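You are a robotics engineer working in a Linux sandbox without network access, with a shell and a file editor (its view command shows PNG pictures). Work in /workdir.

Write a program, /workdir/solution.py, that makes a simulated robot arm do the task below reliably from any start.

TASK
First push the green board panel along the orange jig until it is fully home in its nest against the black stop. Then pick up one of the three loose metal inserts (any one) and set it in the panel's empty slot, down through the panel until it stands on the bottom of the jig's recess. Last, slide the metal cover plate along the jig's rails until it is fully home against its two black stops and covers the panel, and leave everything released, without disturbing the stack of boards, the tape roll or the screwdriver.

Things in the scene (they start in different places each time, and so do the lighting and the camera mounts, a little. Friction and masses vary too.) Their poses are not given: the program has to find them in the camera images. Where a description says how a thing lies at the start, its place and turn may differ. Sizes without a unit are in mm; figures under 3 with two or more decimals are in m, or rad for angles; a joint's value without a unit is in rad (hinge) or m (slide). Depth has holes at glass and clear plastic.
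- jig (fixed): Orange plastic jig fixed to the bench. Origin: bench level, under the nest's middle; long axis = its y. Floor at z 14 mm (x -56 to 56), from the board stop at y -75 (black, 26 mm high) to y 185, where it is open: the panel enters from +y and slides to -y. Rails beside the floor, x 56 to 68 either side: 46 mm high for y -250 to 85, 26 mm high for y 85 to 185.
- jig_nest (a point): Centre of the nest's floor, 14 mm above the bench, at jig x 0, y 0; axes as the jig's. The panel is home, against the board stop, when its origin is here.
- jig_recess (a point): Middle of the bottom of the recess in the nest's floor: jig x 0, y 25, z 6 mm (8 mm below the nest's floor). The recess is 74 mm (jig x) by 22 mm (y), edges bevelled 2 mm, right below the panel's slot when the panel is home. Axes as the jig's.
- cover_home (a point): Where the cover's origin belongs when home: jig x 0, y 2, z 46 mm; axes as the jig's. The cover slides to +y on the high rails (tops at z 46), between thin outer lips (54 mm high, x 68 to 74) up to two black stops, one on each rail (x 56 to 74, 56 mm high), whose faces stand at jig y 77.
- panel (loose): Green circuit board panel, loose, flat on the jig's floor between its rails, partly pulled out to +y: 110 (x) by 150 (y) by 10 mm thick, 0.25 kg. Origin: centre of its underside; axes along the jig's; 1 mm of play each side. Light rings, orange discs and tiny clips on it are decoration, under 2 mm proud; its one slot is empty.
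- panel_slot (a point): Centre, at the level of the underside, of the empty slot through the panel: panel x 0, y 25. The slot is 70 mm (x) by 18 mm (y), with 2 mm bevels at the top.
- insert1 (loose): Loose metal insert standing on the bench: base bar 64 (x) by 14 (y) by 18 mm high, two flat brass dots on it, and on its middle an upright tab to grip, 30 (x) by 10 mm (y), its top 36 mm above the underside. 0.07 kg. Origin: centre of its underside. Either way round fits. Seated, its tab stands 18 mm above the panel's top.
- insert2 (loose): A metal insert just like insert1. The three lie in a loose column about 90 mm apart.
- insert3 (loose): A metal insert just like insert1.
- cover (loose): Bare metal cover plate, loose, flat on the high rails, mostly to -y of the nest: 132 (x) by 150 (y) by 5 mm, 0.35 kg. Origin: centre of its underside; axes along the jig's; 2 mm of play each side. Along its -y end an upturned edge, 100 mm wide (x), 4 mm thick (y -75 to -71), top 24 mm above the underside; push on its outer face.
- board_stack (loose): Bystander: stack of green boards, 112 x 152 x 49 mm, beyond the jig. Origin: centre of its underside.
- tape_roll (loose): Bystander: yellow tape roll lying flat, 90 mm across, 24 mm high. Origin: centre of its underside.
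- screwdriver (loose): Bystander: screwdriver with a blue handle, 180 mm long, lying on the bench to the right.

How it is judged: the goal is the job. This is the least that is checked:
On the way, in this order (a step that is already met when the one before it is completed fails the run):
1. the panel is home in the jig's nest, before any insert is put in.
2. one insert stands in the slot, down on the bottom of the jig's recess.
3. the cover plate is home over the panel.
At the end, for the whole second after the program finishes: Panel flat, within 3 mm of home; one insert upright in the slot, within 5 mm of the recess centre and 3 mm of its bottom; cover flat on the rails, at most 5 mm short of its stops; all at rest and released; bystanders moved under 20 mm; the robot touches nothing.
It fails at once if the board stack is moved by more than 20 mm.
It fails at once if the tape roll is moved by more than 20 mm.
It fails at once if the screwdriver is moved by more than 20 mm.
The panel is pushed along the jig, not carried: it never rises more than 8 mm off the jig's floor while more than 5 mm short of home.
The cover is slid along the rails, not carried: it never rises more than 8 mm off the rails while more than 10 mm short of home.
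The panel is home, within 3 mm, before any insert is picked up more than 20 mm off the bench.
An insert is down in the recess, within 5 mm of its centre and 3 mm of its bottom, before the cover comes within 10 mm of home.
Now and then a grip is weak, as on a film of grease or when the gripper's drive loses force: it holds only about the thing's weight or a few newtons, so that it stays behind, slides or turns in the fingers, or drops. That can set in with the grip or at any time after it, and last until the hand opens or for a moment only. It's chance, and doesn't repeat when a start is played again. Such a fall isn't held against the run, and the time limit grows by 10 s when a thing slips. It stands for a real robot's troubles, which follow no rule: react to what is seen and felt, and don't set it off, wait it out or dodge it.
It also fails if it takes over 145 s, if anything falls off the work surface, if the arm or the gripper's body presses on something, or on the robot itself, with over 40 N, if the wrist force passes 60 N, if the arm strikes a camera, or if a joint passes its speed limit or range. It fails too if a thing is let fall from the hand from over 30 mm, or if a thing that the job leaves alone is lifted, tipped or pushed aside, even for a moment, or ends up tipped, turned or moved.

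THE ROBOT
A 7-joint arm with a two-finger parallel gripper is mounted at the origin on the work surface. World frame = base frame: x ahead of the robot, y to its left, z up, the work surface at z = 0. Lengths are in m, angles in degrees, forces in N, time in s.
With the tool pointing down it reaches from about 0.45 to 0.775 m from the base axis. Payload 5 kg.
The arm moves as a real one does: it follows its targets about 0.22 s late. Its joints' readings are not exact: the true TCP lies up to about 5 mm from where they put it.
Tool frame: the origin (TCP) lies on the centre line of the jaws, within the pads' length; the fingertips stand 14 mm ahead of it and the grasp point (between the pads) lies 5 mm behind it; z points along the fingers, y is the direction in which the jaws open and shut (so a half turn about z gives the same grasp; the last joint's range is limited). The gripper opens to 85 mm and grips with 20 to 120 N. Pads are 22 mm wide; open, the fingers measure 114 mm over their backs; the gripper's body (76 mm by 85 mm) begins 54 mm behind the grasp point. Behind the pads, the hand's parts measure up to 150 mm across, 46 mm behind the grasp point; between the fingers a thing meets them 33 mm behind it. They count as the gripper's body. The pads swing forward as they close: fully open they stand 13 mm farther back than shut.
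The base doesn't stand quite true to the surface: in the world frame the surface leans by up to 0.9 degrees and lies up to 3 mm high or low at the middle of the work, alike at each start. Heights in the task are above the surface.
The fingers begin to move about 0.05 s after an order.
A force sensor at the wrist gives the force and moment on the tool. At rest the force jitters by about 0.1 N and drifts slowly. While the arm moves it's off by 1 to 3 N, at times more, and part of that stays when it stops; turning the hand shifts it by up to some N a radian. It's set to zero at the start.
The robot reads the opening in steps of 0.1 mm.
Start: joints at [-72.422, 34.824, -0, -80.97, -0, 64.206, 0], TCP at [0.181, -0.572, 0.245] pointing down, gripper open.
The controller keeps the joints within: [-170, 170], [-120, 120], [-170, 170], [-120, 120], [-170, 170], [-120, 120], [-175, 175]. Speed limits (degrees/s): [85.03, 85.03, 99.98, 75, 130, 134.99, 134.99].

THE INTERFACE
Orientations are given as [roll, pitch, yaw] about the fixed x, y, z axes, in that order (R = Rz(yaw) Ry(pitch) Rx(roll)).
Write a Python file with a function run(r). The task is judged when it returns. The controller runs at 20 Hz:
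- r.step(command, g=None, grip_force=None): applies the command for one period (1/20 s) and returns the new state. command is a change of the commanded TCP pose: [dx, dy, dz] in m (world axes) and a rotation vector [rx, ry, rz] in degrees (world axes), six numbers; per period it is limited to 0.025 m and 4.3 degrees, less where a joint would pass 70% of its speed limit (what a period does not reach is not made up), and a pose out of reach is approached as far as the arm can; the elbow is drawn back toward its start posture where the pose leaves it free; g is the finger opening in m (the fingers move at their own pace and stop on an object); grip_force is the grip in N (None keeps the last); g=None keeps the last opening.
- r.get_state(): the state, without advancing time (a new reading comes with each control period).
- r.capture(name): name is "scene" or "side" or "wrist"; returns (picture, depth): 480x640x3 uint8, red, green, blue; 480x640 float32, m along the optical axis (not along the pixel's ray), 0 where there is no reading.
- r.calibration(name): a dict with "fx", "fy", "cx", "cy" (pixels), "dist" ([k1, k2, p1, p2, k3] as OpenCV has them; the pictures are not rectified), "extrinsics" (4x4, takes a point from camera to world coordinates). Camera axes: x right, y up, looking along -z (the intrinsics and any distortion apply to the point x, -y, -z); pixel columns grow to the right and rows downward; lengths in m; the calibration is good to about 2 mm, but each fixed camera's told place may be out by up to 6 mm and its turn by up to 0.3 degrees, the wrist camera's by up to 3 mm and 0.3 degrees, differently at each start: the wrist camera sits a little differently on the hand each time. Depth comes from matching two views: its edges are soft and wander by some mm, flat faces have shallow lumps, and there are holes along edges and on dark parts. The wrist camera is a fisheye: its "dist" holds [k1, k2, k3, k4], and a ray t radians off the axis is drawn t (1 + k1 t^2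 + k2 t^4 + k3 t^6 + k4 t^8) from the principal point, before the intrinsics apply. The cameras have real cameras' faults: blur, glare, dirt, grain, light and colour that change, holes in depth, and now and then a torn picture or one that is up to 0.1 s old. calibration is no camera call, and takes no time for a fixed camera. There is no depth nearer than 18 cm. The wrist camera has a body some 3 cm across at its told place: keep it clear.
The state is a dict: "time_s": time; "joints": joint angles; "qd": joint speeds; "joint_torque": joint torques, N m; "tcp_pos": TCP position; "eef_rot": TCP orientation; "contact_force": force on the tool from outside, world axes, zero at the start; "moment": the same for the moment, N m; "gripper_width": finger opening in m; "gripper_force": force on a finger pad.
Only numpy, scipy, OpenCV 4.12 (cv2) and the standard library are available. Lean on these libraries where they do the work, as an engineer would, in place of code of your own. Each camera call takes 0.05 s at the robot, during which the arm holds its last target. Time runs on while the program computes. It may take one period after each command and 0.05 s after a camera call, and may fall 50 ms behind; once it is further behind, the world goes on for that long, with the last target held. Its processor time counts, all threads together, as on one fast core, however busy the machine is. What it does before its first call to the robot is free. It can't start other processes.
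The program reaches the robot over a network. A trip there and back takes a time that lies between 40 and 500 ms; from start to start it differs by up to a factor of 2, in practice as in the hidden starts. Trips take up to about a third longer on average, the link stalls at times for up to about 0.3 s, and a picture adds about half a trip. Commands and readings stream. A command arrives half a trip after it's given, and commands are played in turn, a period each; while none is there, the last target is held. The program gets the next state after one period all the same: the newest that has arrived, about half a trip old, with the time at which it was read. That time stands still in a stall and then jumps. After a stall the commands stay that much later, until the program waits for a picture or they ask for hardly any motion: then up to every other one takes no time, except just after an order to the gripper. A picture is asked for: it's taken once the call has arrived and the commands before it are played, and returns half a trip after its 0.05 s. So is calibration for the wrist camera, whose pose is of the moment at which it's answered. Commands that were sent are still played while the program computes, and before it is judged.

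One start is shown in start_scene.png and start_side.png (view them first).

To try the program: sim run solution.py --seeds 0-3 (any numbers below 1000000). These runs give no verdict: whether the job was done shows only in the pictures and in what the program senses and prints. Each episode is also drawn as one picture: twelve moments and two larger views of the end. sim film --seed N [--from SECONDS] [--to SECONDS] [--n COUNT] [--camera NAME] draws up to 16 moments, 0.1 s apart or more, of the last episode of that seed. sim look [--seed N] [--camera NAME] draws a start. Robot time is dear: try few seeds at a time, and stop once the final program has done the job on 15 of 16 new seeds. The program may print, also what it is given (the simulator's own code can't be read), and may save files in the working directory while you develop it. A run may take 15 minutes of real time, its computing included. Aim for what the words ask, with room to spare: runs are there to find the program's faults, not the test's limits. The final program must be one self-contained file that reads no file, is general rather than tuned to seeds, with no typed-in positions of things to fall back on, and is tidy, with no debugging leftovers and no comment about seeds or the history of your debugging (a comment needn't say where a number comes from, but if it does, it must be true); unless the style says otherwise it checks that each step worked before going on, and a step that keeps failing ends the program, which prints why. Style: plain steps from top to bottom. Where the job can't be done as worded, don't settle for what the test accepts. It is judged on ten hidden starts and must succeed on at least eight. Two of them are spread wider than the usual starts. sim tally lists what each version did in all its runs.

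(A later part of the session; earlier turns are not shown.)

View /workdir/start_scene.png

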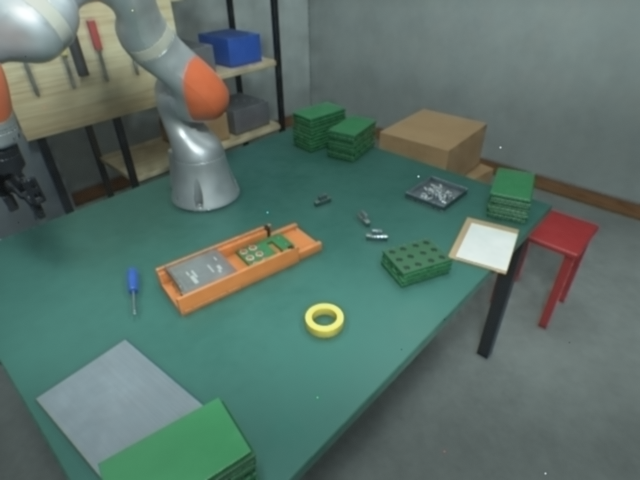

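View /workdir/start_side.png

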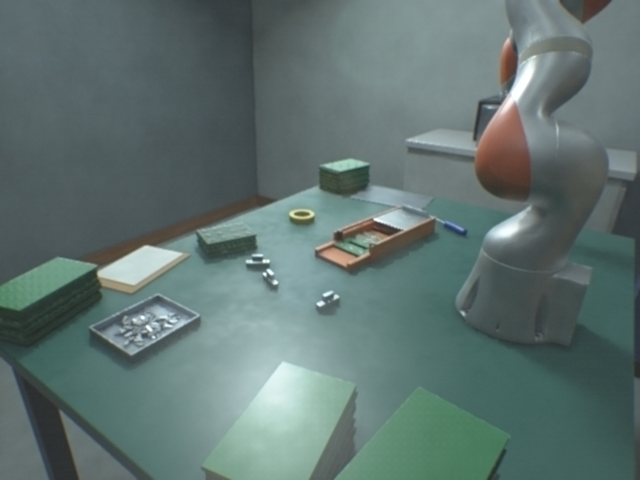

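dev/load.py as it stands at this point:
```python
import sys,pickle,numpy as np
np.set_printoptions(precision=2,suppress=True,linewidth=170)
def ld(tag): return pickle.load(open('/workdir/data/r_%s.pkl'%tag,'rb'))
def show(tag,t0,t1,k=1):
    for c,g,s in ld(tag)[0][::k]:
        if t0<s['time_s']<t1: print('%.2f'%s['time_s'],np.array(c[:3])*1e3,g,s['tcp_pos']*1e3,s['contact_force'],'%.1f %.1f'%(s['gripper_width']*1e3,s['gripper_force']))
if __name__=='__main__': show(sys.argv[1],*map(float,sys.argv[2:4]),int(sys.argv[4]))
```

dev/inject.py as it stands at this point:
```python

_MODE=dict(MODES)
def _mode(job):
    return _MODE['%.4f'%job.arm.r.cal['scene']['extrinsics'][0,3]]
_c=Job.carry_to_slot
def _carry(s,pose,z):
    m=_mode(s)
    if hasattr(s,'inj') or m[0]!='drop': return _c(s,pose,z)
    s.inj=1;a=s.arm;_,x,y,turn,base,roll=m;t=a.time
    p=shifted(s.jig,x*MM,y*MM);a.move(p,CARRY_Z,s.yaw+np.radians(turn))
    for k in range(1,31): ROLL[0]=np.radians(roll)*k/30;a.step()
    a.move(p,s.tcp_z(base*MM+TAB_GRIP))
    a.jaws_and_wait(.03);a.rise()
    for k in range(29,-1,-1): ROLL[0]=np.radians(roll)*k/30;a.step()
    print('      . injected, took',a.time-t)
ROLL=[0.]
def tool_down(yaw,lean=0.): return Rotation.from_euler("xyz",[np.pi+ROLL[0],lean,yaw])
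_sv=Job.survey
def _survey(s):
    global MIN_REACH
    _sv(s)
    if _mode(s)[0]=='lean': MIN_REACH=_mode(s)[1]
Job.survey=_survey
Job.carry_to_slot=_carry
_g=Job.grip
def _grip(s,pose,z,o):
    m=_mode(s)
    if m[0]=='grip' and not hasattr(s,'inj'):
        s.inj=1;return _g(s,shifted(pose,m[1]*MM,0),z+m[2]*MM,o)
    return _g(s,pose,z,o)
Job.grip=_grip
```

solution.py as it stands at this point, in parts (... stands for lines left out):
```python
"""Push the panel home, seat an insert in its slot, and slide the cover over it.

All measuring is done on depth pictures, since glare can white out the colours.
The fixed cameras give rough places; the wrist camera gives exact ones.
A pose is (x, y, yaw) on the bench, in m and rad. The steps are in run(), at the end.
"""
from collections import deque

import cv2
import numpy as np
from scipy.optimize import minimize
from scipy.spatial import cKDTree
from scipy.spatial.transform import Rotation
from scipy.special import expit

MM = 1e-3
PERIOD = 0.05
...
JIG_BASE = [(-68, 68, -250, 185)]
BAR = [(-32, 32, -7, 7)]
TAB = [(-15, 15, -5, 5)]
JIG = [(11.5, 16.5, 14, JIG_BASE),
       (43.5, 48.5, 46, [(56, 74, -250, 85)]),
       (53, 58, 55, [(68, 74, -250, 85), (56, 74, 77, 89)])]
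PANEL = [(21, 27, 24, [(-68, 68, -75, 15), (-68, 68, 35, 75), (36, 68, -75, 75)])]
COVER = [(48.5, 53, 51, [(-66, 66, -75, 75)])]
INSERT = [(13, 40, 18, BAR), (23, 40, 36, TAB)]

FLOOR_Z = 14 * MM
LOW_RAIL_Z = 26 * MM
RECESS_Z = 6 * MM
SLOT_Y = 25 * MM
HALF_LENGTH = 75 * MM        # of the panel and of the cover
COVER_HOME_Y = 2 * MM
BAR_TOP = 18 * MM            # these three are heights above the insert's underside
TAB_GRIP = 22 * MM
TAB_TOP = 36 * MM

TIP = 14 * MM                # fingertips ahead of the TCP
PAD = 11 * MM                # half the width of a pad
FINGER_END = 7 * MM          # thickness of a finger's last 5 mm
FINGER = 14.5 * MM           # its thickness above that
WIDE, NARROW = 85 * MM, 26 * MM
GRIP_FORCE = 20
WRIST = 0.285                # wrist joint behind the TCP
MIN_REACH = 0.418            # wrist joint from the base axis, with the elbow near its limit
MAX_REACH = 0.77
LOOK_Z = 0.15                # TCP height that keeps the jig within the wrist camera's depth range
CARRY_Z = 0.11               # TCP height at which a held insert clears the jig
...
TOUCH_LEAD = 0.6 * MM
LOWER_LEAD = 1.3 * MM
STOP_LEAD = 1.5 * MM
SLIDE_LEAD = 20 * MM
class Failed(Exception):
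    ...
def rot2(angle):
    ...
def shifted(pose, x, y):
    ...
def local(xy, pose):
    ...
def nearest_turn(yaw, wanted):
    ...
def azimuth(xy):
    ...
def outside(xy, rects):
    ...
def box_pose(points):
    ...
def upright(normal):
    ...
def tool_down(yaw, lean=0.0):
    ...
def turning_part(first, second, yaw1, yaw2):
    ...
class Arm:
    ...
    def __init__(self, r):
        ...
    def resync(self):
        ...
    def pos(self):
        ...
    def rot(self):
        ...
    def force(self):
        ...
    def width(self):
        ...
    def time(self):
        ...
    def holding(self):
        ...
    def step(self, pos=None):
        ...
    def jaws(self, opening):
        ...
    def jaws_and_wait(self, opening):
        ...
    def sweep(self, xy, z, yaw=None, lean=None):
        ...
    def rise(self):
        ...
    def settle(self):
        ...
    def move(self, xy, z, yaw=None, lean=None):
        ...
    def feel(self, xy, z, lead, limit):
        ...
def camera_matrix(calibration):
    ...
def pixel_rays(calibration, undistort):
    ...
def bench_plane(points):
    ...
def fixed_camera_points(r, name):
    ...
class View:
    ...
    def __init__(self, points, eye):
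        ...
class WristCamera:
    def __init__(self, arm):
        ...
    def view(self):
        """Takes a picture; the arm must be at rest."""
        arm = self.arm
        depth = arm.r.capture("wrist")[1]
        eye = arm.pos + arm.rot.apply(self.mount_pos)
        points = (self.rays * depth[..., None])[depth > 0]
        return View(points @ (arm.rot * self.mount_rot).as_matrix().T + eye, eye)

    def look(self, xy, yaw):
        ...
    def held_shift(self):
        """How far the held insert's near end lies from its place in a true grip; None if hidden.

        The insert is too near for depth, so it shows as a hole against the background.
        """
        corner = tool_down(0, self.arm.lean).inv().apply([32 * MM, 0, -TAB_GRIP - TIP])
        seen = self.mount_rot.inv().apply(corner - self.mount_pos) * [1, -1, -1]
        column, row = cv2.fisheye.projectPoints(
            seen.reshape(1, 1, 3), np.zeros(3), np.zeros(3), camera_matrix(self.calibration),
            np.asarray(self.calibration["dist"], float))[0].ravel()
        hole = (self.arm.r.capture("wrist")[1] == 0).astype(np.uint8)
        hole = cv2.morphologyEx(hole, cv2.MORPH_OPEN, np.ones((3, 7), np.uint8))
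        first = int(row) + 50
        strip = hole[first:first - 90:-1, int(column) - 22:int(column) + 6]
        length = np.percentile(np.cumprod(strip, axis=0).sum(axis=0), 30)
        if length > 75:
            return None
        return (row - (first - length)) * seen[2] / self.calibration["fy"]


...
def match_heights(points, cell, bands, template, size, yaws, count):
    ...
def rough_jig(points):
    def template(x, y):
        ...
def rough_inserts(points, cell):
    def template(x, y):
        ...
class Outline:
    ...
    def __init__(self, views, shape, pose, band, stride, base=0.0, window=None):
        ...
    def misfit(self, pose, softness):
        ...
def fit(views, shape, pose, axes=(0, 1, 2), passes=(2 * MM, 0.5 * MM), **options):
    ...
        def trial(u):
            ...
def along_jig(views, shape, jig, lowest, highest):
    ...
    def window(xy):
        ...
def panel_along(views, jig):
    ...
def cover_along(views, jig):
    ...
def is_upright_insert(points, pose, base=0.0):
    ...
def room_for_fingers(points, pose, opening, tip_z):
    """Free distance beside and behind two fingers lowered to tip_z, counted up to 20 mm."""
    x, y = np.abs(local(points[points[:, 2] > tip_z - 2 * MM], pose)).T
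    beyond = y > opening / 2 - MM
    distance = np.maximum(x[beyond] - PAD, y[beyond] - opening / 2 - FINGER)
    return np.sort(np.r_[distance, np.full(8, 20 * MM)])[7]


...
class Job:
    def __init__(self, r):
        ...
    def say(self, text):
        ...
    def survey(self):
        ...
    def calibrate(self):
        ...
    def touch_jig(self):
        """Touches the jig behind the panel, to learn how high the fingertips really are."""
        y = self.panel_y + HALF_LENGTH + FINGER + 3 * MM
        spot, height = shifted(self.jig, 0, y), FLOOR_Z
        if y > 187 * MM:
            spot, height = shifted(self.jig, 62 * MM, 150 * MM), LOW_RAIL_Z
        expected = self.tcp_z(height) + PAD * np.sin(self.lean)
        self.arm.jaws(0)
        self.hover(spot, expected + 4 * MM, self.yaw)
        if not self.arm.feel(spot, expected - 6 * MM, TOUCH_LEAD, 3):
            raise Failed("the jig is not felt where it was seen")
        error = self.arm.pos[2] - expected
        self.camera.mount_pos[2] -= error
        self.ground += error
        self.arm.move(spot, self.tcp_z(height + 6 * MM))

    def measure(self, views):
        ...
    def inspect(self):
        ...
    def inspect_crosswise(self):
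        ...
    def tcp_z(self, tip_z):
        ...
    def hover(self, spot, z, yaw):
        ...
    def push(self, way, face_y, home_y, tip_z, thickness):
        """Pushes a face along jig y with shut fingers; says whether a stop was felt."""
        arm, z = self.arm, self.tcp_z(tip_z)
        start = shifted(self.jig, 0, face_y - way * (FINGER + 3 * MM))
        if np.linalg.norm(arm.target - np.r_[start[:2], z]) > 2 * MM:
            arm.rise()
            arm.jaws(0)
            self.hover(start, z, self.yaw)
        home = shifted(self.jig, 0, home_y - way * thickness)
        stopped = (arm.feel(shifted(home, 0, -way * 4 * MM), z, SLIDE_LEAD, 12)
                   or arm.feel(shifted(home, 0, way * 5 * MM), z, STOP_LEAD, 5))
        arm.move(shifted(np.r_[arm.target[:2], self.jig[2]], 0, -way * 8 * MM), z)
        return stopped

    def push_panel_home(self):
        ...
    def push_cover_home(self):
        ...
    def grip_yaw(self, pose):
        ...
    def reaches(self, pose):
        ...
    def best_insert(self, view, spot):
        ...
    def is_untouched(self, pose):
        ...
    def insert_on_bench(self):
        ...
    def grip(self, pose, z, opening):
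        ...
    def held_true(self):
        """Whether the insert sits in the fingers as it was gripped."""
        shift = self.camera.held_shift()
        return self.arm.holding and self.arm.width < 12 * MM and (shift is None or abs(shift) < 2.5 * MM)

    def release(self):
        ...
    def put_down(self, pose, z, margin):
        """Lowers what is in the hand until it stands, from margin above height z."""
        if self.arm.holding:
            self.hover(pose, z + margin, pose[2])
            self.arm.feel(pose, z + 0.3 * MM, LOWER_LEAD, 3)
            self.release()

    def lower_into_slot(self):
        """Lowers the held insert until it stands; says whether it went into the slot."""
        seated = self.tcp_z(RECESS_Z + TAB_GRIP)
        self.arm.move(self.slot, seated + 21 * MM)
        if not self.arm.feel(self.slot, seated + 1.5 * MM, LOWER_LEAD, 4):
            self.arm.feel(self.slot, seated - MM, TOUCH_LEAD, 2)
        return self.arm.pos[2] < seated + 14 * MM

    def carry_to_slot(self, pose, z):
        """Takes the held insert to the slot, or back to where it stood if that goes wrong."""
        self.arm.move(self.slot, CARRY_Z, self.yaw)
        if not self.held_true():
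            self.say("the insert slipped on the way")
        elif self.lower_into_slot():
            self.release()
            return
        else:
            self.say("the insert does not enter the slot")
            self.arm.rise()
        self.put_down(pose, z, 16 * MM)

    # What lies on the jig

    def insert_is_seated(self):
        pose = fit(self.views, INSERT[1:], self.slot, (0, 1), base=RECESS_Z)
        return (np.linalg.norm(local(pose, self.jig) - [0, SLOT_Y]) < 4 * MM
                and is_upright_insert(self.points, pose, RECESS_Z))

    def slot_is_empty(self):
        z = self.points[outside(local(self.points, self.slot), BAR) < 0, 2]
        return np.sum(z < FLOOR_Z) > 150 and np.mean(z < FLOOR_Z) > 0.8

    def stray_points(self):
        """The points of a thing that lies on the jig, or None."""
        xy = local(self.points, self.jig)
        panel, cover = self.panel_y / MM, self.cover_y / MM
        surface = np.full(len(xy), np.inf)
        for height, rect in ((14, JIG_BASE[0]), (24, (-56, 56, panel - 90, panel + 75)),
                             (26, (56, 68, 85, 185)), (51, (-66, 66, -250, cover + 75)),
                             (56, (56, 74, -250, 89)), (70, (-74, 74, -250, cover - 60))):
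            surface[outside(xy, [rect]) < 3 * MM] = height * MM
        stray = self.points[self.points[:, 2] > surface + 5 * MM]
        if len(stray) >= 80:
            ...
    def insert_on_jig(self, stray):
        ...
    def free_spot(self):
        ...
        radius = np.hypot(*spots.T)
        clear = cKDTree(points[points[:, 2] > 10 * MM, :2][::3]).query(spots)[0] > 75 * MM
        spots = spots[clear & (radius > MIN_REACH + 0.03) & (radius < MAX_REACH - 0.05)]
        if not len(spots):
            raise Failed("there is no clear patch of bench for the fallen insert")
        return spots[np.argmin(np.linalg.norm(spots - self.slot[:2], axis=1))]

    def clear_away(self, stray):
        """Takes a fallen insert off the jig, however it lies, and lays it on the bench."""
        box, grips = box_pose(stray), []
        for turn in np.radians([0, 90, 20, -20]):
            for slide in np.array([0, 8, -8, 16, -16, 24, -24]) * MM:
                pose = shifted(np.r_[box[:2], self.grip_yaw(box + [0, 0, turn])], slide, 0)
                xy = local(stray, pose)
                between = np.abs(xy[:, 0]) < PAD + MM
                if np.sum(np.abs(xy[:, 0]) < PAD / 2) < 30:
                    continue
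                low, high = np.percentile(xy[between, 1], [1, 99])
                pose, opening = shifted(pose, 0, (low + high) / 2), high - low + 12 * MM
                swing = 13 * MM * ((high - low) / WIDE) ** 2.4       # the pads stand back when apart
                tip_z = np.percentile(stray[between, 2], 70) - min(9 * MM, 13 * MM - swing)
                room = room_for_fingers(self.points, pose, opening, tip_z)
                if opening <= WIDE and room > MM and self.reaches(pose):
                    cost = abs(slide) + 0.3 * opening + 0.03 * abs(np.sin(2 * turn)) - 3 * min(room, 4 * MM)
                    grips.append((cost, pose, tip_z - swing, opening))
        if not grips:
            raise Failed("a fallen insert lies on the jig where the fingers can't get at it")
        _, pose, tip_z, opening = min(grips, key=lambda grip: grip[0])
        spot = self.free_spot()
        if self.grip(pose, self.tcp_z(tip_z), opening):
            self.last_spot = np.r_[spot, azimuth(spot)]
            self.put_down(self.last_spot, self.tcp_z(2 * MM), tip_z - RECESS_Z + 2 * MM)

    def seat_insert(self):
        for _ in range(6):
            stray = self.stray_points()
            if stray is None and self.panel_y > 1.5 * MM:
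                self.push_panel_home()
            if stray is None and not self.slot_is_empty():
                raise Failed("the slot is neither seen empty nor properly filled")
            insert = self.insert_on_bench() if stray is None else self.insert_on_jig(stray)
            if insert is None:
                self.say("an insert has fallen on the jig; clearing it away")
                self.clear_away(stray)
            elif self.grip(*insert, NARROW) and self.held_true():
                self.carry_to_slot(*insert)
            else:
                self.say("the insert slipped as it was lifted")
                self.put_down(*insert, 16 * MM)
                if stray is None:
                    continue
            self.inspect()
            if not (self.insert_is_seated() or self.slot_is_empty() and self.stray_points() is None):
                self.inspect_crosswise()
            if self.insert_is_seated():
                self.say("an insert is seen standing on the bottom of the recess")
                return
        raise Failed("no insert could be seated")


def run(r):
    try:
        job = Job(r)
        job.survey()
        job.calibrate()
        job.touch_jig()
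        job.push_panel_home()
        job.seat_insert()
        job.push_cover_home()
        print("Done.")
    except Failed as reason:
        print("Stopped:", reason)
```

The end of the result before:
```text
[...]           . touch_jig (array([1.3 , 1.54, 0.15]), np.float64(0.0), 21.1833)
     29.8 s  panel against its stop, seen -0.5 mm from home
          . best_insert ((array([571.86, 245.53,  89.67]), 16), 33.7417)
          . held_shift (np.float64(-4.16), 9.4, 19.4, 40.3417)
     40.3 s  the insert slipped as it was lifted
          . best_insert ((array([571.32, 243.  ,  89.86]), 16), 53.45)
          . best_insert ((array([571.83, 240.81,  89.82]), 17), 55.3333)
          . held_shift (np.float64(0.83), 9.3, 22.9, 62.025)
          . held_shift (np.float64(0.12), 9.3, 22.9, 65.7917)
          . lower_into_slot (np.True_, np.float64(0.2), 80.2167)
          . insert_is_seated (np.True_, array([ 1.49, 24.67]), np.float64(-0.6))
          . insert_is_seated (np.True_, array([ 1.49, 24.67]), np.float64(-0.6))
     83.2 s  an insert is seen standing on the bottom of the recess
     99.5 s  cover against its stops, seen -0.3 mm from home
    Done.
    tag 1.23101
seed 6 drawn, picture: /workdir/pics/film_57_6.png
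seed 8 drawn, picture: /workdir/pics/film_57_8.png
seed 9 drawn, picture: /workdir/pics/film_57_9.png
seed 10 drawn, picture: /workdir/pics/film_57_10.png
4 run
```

```bash
cd /workdir/dev; cat > v7.py <<'E'
from load import *
import glob
exec(open('../solution.py').read())
D=[]
class R:
    def __init__(s,caps,cal): s.caps,s.cal=caps,cal
    def calibration(s,n): return s.cal[n]
    def capture(s,n): return [c[1] for c in s.caps if c[0]==n][0]
for f in sorted(glob.glob('/workdir/data/r_*')):
    log,caps,cal=pickle.load(open(f,'rb'));r=R(caps,cal);D.append([fixed_camera_points(r,n) for n in('scene','side')])
for f in sorted(glob.glob('/workdir/data/p1_1.2226*')):
    o=pickle.load(open(f,'rb'));r=R([(n,o[n][0]) for n in o],{n:o[n][1] for n in o});D.append([fixed_camera_points(r,n) for n in('scene','side')])
def ri(points,cell,b,wide):
    def template(x, y):
        y = np.abs(y)
        bar, tab = (x < 32) & (y < 7), (x < 15) & (y < 6)
        around = ((x > 40) | (y > 16)) & (x < 52) & (y < wide)
        return np.dstack([-1.0 * bar, bar - 0.5 * around, 2.0 * tab - around - (bar & (x > 21)),-2.0 * (bar | around)])
    return match_heights(points[points[:, 2] > -0.01], cell, [7,b, 43], template, 0.056, np.radians(np.arange(-90, 90, 15)), 6)
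for b,wide in ((23,26),(27,26),(27,45),(23,45)):
    print(b,wide);L=[]
    for d in D:
        F=ri(np.vstack(d),.004,b,wide);t=[s for s,p in F if .1<p[1]<.47 and p[0]<.7];fa=[s for s,p in F if not(.1<p[1]<.47 and p[0]<.7)]
        L.append((max(t),sorted(t+[0,0])[-3],max(fa+[0])))
    print(np.array(L).T)
E
python3 v7.py
```

```text
23 26
[[0.51 0.54 0.62 0.58 0.66 0.56 0.34 0.59 0.61 0.52 0.5  0.61 0.47]
 [0.35 0.45 0.55 0.47 0.49 0.49 0.26 0.43 0.45 0.24 0.16 0.37 0.24]
 [0.26 0.3  0.41 0.31 0.35 0.31 0.34 0.31 0.29 0.26 0.33 0.28 0.29]]
27 26
[[0.45 0.55 0.64 0.61 0.67 0.56 0.36 0.58 0.6  0.52 0.57 0.6  0.44]
 [0.36 0.48 0.54 0.46 0.52 0.51 0.33 0.4  0.44 0.3  0.16 0.4  0.2 ]
 [0.2  0.26 0.27 0.28 0.26 0.41 0.22 0.33 0.21 0.17 0.21 0.21 0.17]]
27 45
[[0.45 0.44 0.64 0.36 0.53 0.53 0.18 0.45 0.57 0.24 0.53 0.57 0.37]
 [0.22 0.31 0.44 0.21 0.36 0.43 0.13 0.25 0.31 0.04 0.05 0.   0.01]
 [0.09 0.09 0.11 0.07 0.01 0.3  0.03 0.23 0.03 0.01 0.15 0.18 0.01]]
23 45
[[0.51 0.42 0.61 0.37 0.52 0.56 0.16 0.45 0.58 0.21 0.46 0.57 0.39]
 [0.23 0.32 0.45 0.18 0.32 0.39 0.08 0.21 0.31 0.   0.03 0.   0.05]
 [0.2  0.2  0.02 0.11 0.02 0.21 0.03 0.17 0.17 0.01 0.26 0.26 0.24]]
```

```bash
cd /workdir; sed -i 's/\[7, 23, 43\]/[7, 27, 43]/' solution.py; sed -i 's/jaws_and_wait(.03);a.rise()/jaws_and_wait(.055);a.rise()/' dev/inject.py
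mk(){ (cat solution.py dev/dbg.py; sed "s/MODES/$1/" dev/inject.py; cat dev/rec.py) > dev/t.py; }
mk "{'1.2611':('drop',0,42,15,36,-50),'1.2354':('drop',5,125,-20,30,-50)}"; sim run dev/t.py --seeds 8,9;  sim film --seed 8 --from 48 --to 78 --n 12 --camera wrist
```

```text
seed 8: ran (142.05 s, 4.61 s of it while the program computed)
  peaks (forces smoothed over 0.04 s; joint_speed as a share of its limit): {'wrist_N': 21.03, 'joint_speed': 0.45}
  printed:
     10.3 s  jig at [0.58 0.12], turned 6.9 degrees; panel 49 mm out, cover at -160 mm
          . touch_jig (array([0.37, 1.29, 1.34]), np.float64(0.0), 23.475)
     33.0 s  panel against its stop, seen -0.7 mm from home
          . best_insert ((array([359.66, 288.23,  -1.74]), 20), 36.2667)
          . held_shift (np.float64(-1.06), 9.3, 24.1, 43.2583)
          . injected, took 9.050000000000004
          . insert_is_seated (np.False_, array([ 3.53, 12.03]), np.float64(-1.0))
          . insert_is_seated (np.False_, array([ 9.35, 12.47]), np.float64(-0.5))
     57.5 s  an insert has fallen on the jig; clearing it away
          . insert_is_seated (np.False_, array([12.  , 12.37]), np.float64(-0.6))
          . insert_is_seated (np.False_, array([12.  , 12.37]), np.float64(-0.6))
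          . best_insert ((array([523.79, 369.96, 103.34]), 20), 85.9333)
          . best_insert ((array([522.68, 371.44, 102.01]), 20), 89.625)
     96.1 s  the grip feels weak; gripping again
     98.0 s  the grip feels weak; gripping again
          . held_shift (np.float64(-0.35), 9.3, 23.0, 101.5)
          . held_shift (np.float64(-0.35), 9.3, 22.9, 105.2083)
          . lower_into_slot (np.True_, np.float64(0.54), 119.9167)
          . insert_is_seated (np.True_, array([ 0.66, 25.11]), np.float64(-0.8))
          . insert_is_seated (np.True_, array([ 0.66, 25.11]), np.float64(-0.8))
    122.9 s  an insert is seen standing on the bottom of the recess
    139.7 s  cover against its stops, seen -0.2 mm from home
    Done.
    tag 1.26107
seed 9: ran (58.79 s, 3.13 s of it while the program computed)
  peaks (forces smoothed over 0.04 s; joint_speed as a share of its limit): {'wrist_N': 14.93, 'joint_speed': 0.45}
  printed:
      9.6 s  jig at [ 0.64 -0.09], turned 6.8 degrees; panel 75 mm out, cover at -162 mm
          . touch_jig (array([-0.12, -1.22,  3.01]), np.float64(0.0), 22.5583)
     31.5 s  panel against its stop, seen -0.3 mm from home
          . best_insert ((array([540.3 , 389.39,  86.07]), 20), 34.9083)
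          . held_shift (np.float64(0.21), 9.3, 23.0, 41.5917)
          . injected, took 9.491599999999998
          . insert_is_seated (np.False_, array([-12.  ,  36.66]), np.float64(-0.3))
          . insert_is_seated (np.False_, array([-12.  ,  37.25]), np.float64(0.3))
     56.2 s  an insert has fallen on the jig; clearing it away
    Stopped: a fallen insert lies on the jig where the fingers can't get at it
    tag 1.23535
seed 8 drawn, picture: /workdir/pics/film_59_8.png
seed 9 drawn, picture: /workdir/pics/film_59_9.png
2 run
picture: /workdir/pics/part_1_8.png
```

View /workdir/pics/part_1_8.png

View /workdir/pics/film_59_9.png

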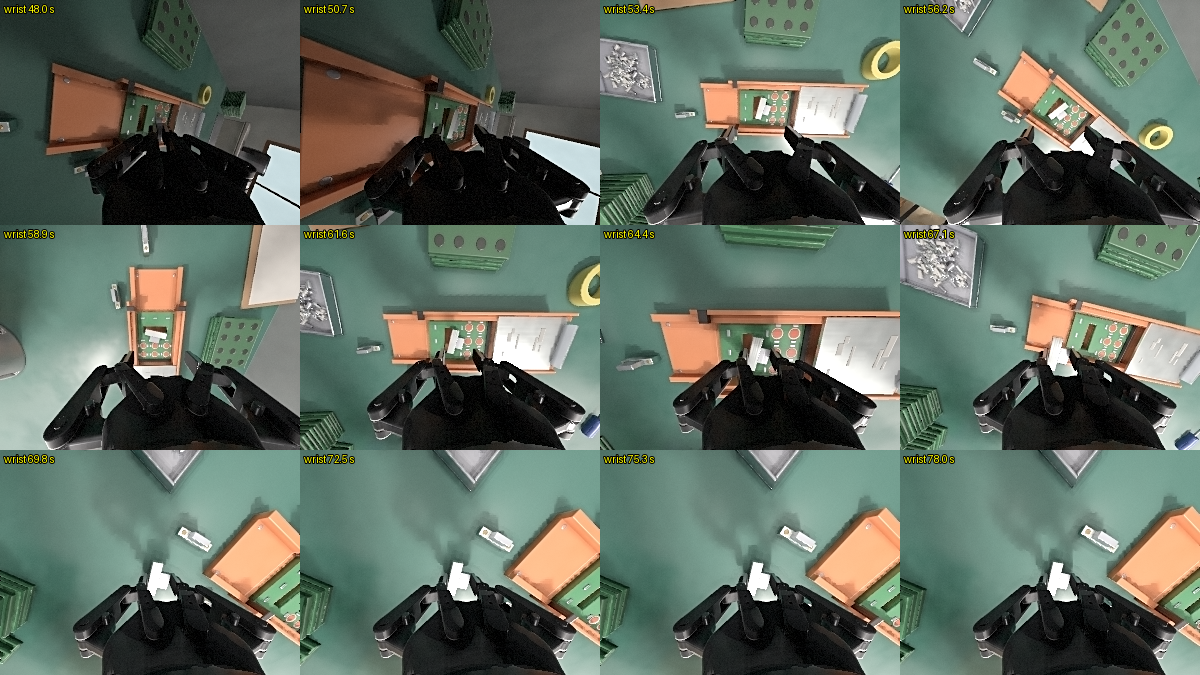

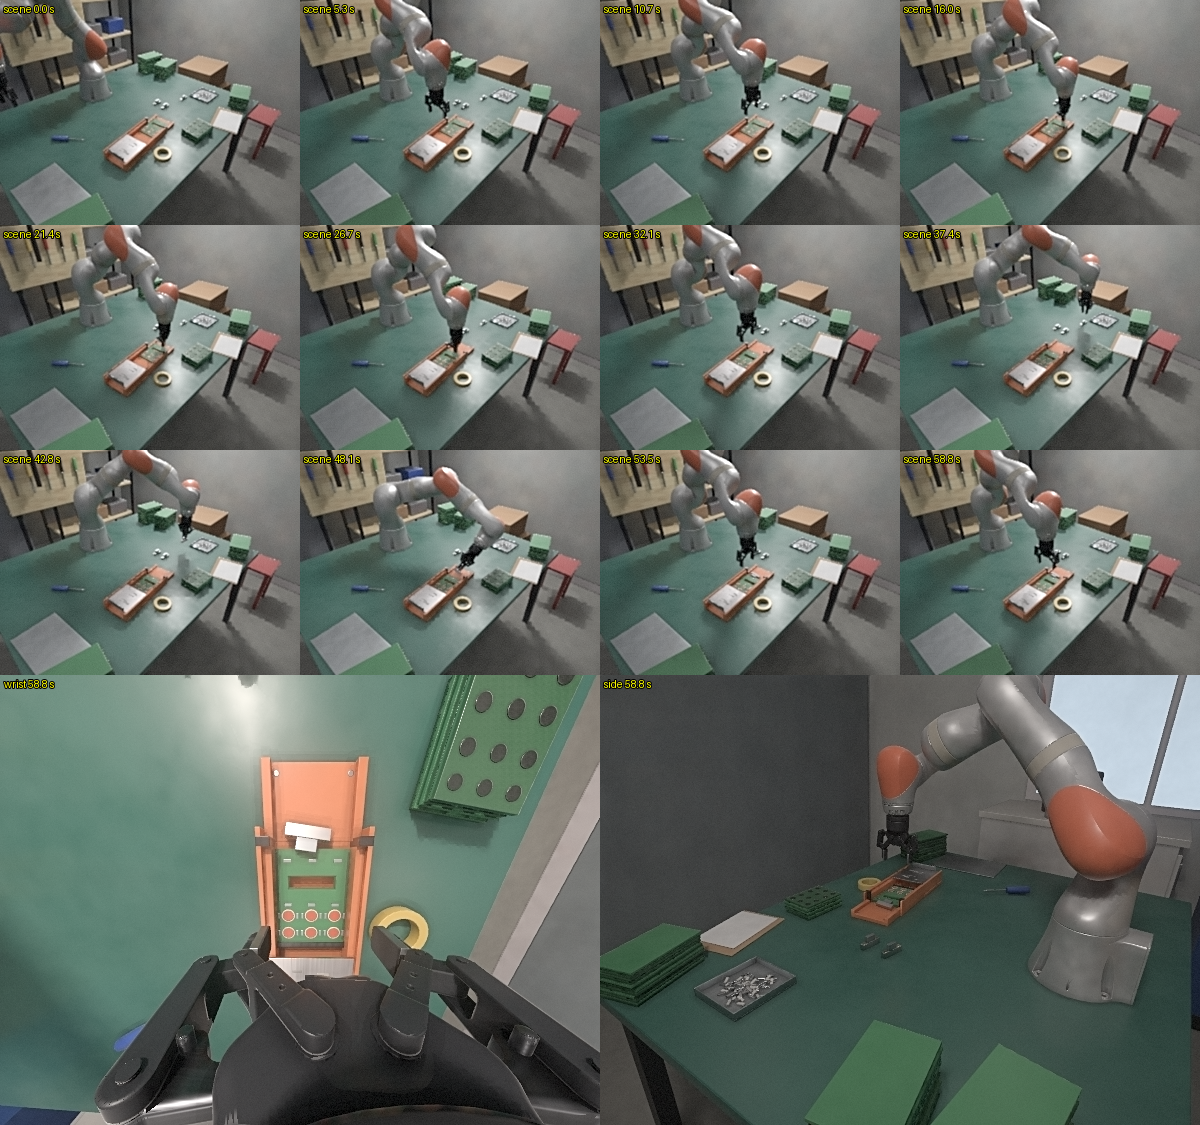

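```bash
cd /workdir; python3 - <<'E'
s=open('solution.py').read()
a=s.index('    def clear_away(');b=s.index('    def seat_insert(')
s=s[:a]+'''    def grip_on_stray(self, stray):
        """(pose, fingertip height, opening) of a grip on a thing however it lies."""
        box, grips = box_pose(stray), []
        near = self.points[np.linalg.norm(self.points[:, :2] - box[:2], axis=1) < 0.1]
        for turn, slide in product(np.radians([0, 90, 20, -20]), np.arange(-24, 25, 8) * MM):
            pose = shifted(np.r_[box[:2], self.grip_yaw(box + [0, 0, turn])], slide, 0)
            xy = local(stray, pose)
            between = np.abs(xy[:, 0]) < PAD + MM
            if np.sum(np.abs(xy[:, 0]) < PAD / 2) < 30:
                continue
            low, high = np.percentile(xy[between, 1], [1, 99])
            pose, opening = shifted(pose, 0, (low + high) / 2), high - low + 12 * MM
            swing = 13 * MM * ((high - low) / WIDE) ** 2.4       # the pads stand back when apart
            for depth in np.minimum(np.array([9, 7, 5]) * MM, 13 * MM - swing):
                tip_z = np.percentile(stray[between, 2], 70) - depth
                room = min(room_for_fingers(near, pose, opening, tip_z), 4 * MM)
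                if opening <= WIDE and room > MM and self.reaches(pose):
                    cost = abs(slide) + 0.3 * opening + 0.03 * abs(np.sin(2 * turn)) - 3 * (room + depth)
                    grips.append((cost, pose, tip_z - swing, opening))
        if not grips:
            raise Failed("a fallen insert lies on the jig where the fingers can't get at it")
        return min(grips, key=lambda grip: grip[0])[1:]

    def clear_away(self, stray):
        """Takes a fallen insert off the jig and lays it on the bench."""
        pose, tip_z, opening = self.grip_on_stray(stray)
        spot = self.free_spot()
        if self.grip(pose, self.tcp_z(tip_z), opening):
            self.last_spot = np.r_[spot, azimuth(spot)]
            self.put_down(self.last_spot, self.tcp_z(2 * MM), tip_z - RECESS_Z + 2 * MM)

'''+s[b:]
s=s.replace("from collections import deque\n","from collections import deque\nfrom itertools import product\n")
open('solution.py','w').write(s)
E
mk(){ (cat solution.py dev/dbg.py; sed "s/MODES/$1/" dev/inject.py; echo "_tr(Job,'grip_on_stray',lambda s,a,o:(local(o[0],s.jig)*1e3,np.degrees(o[0][2]-s.jig[2]),o[1:]))"; cat dev/rec.py) > dev/t.py; }
mk "{'1.2354':('drop',5,125,-20,30,-50)}"; sim run dev/t.py --seeds 9
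```

```text
seed 9: ran (128.22 s, 4.68 s of it while the program computed)
  peaks (forces smoothed over 0.04 s; joint_speed as a share of its limit): {'wrist_N': 12.78, 'joint_speed': 0.49}
  printed:
      9.3 s  jig at [ 0.64 -0.09], turned 6.8 degrees; panel 75 mm out, cover at -162 mm
          . touch_jig (array([-0.06, -1.2 ,  2.98]), np.float64(0.0), 22.3167)
     31.3 s  panel against its stop, seen -0.4 mm from home
          . best_insert ((array([540.22, 389.36,  86.28]), 20), 34.725)
          . held_shift (np.float64(0.29), 9.3, 23.3, 41.3)
          . injected, took 9.625
          . insert_is_seated (np.False_, array([-12.  ,  36.66]), np.float64(-0.3))
          . insert_is_seated (np.False_, array([-12.  ,  37.31]), np.float64(0.3))
     56.1 s  an insert has fallen on the jig; clearing it away
          . grip_on_stray (array([-9.49, 71.67]), np.float64(85.25282258099155), (np.float64(0.028262771931648983), np.float64(0.04047346943320776)))
          . insert_is_seated (np.False_, array([-20.  ,  12.69]), np.float64(-0.3))
          . insert_is_seated (np.False_, array([-20.  ,  12.69]), np.float64(-0.3))
          . best_insert ((array([516.19, 207.78,  82.49]), 20), 78.175)
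          . best_insert ((array([441.33, 207.6 ,  77.6 ]), 20), 81.9333)
          . best_insert ((array([440.86, 211.01,  77.26]), 20), 85.6083)
          . held_shift (np.float64(0.29), 9.3, 23.7, 92.225)
          . held_shift (np.float64(0.29), 9.3, 23.7, 95.3667)
          . lower_into_slot (np.True_, np.float64(0.39), 107.875)
          . insert_is_seated (np.True_, array([ 1.13, 25.4 ]), np.float64(-0.4))
          . insert_is_seated (np.True_, array([ 1.13, 25.4 ]), np.float64(-0.4))
    110.7 s  an insert is seen standing on the bottom of the recess
    126.1 s  cover against its stops, seen -0.2 mm from home
    Done.
    tag 1.23535
seed 9 drawn, picture: /workdir/pics/film_60_9.png
1 run
```

```bash
cd /workdir; python3 - <<'E'
s=open('solution.py').read()
def rep(a,b):
    global s
    assert s.count(a)==1,a
    s=s.replace(a,b)
rep('''COVER = [(48.5, 53, 51, [(-66, 66, -75, 75)])]''','''COVER = [(48.5, 53, 51, [(-66, 66, -75, 75)]), (66, 73, 70, [(-50, 50, -75, -71)])]''')
rep('''WIDE, NARROW =''','''START_GAP = 10.5 * MM        # between a finger and the face it is about to push
WIDE, NARROW =''')
rep('''        """Takes a picture; the arm must be at rest."""''','''        """Takes a picture; the arm must have settled on its target."""''')
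rep("eye = arm.pos + arm.rot.apply(self.mount_pos)","eye = arm.target + arm.target_rot.apply(self.mount_pos)")
rep("(arm.rot * self.mount_rot).as_matrix()","(arm.target_rot * self.mount_rot).as_matrix()")
rep('''        return (row - (first - length)) * seen[2] / self.calibration["fy"]''','''        edge = first - length - 1        # the background bleeds about a pixel into the hole
        return (row - edge) * seen[2] / self.calibration["fy"]''')
rep('''    x, y = np.abs(local(points[points[:, 2] > tip_z - 2 * MM], pose)).T
    beyond = y > opening / 2 - MM
    distance = np.maximum(x[beyond] - PAD, y[beyond] - opening / 2 - FINGER)
    return np.sort(np.r_[distance, np.full(8, 20 * MM)])[7]
''','''    points = points[points[:, 2] > tip_z - 2 * MM]
    x, y = np.abs(local(points, pose)).T
    flare = np.clip(points[:, 2] - tip_z - 25 * MM, 0, None)     # the fingers widen toward the hand
    distance = np.maximum(x - PAD, y - opening / 2 - FINGER) - flare
    return np.sort(np.r_[distance[y > opening / 2 - MM], np.full(8, 20 * MM)])[7]
''')
rep("y = self.panel_y + HALF_LENGTH + FINGER + 3 * MM","y = self.panel_y + HALF_LENGTH + FINGER_END + START_GAP")
rep("face_y - way * (FINGER + 3 * MM)","face_y - way * (thickness + START_GAP)")
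rep('''        shift = self.camera.held_shift()
        return self.arm.holding and self.arm.width < 12 * MM and (shift is None or abs(shift) < 2.5 * MM)
''','''        if not self.arm.holding or self.arm.width > 12 * MM:
            return False
        shifts = (self.camera.held_shift() for _ in range(2))
        return any(shift is None or abs(shift) < 2.5 * MM for shift in shifts)
''')
a=s.index('    def lower_into_slot(');b=s.index('    def slot_is_empty(')
s=s[:a]+'''    def carry_to_slot(self, pose, z):
        """Sets the held insert in the slot, or back where it stood; says whether the bottom was felt."""
        arm, seated = self.arm, self.tcp_z(RECESS_Z + TAB_GRIP)
        arm.move(self.slot, CARRY_Z, self.yaw)
        if self.held_true():
            arm.move(self.slot, seated + 21 * MM)
            touched = (arm.feel(self.slot, seated + 1.5 * MM, LOWER_LEAD, 4)
                       or arm.feel(self.slot, seated - MM, TOUCH_LEAD, 2))
            above = arm.pos[2] - seated
            self.say(f"insert lowered to {above / MM:.1f} mm from the expected bottom")
            if above < 14 * MM:      # an insert that has slid down in the pads stands early
                self.release()
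                return touched and above < 2 * MM
            arm.rise()
        else:
            self.say("the insert slipped on the way")
        self.put_down(pose, z, 16 * MM)
        return False

    # What lies on the jig

    def insert_is_seated(self, bottom_felt):
        """Goes by sight, or by what was felt if glare hides the tab."""
        if np.sum(outside(local(self.points, self.slot), TAB) < 0) < 60:
            return bottom_felt and len(self.views) > 1
        pose = fit(self.views, INSERT[1:], self.slot, (0, 1), base=RECESS_Z)
        return (np.linalg.norm(local(pose, self.jig) - [0, SLOT_Y]) < 4 * MM
                and is_upright_insert(self.points, pose, RECESS_Z))

'''+s[b:]
a=s.index('    def seat_insert(');b=s.index('def run(r)')
s=s[:a]+'''    def seat_insert(self):
        """Takes an insert to the slot, and starts over from wherever it ends up if it slips."""
        stray = None
        for _ in range(6):
            bottom_felt = False
            insert = self.insert_on_bench() if stray is None else self.insert_on_jig(stray)
            if insert is None:
                self.say("an insert has fallen on the jig; clearing it away")
                self.clear_away(stray)
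            elif self.grip(*insert, NARROW) and self.held_true():
                bottom_felt = self.carry_to_slot(*insert)
            else:
                self.say("the insert slipped as it was lifted")
                self.put_down(*insert, 16 * MM)
                if stray is None:
                    continue

            self.inspect()
            seated = self.insert_is_seated(bottom_felt)
            if not seated and (not self.slot_is_empty() or self.stray_points() is not None):
                self.inspect_crosswise()
                seated = self.insert_is_seated(bottom_felt)
            if seated:
                self.say("an insert stands on the bottom of the recess")
                return

            stray = self.stray_points()
            if stray is None and not self.slot_is_empty():
                raise Failed("the slot is neither seen empty nor properly filled")
            if stray is None and self.panel_y > 1.5 * MM:
                self.push_panel_home()
        raise Failed("no insert could be seated")


'''+s[b:]
rep('''        job.seat_insert()
''','''        job.seat_insert()
        if job.panel_y > 1.5 * MM:
            job.push_panel_home()
''')
open('solution.py','w').write(s)
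E
sim run solution.py --seeds 200-203
```

```text
seed 200: ran (76.23 s, 3.0 s of it while the program computed)
  peaks (forces smoothed over 0.04 s; joint_speed as a share of its limit): {'wrist_N': 17.49, 'joint_speed': 0.44}
  printed:
     10.5 s  jig at [0.493 0.098], turned -8.1 degrees; panel 57 mm out, cover at -162 mm
     29.8 s  panel against its stop, seen -0.5 mm from home
     56.2 s  insert lowered to 0.3 mm from the expected bottom
     59.0 s  an insert stands on the bottom of the recess
     74.2 s  cover against its stops, seen 0.3 mm from home
    Done.
seed 201: ran (76.55 s, 3.26 s of it while the program computed)
  peaks (forces smoothed over 0.04 s; joint_speed as a share of its limit): {'wrist_N': 16.18, 'joint_speed': 0.45}
  printed:
     10.7 s  jig at [0.572 0.028], turned 1.9 degrees; panel 55 mm out, cover at -124 mm
     30.6 s  panel against its stop, seen -0.7 mm from home
     56.8 s  insert lowered to 0.4 mm from the expected bottom
     59.6 s  an insert stands on the bottom of the recess
     74.3 s  cover against its stops, seen 0.3 mm from home
    Done.
seed 202: ran (86.57 s, 3.72 s of it while the program computed)
  peaks (forces smoothed over 0.04 s; joint_speed as a share of its limit): {'wrist_N': 31.11, 'joint_speed': 0.45}
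  printed:
     10.5 s  jig at [ 0.432 -0.147], turned 4.6 degrees; panel 51 mm out, cover at -155 mm
     32.3 s  panel against its stop, seen -0.6 mm from home
     62.6 s  insert lowered to 0.1 mm from the expected bottom
     65.7 s  an insert stands on the bottom of the recess
     84.0 s  cover against its stops, seen 0.5 mm from home
    Done.
seed 203: ran (83.63 s, 3.12 s of it while the program computed)
  peaks (forces smoothed over 0.04 s; joint_speed as a share of its limit): {'wrist_N': 23.85, 'joint_speed': 0.44}
  printed:
     11.3 s  jig at [0.458 0.007], turned -7.0 degrees; panel 72 mm out, cover at -132 mm
     32.0 s  panel against its stop, seen -0.5 mm from home
     61.3 s  insert lowered to 0.0 mm from the expected bottom
     64.3 s  an insert stands on the bottom of the recess
     81.3 s  cover against its stops, seen 0.6 mm from home
    Done.
seed 200 drawn, picture: /workdir/pics/film_64_200.png
seed 201 drawn, picture: /workdir/pics/film_64_201.png
seed 202 drawn, picture: /workdir/pics/film_64_202.png
seed 203 drawn, picture: /workdir/pics/film_64_203.png
4 run
```

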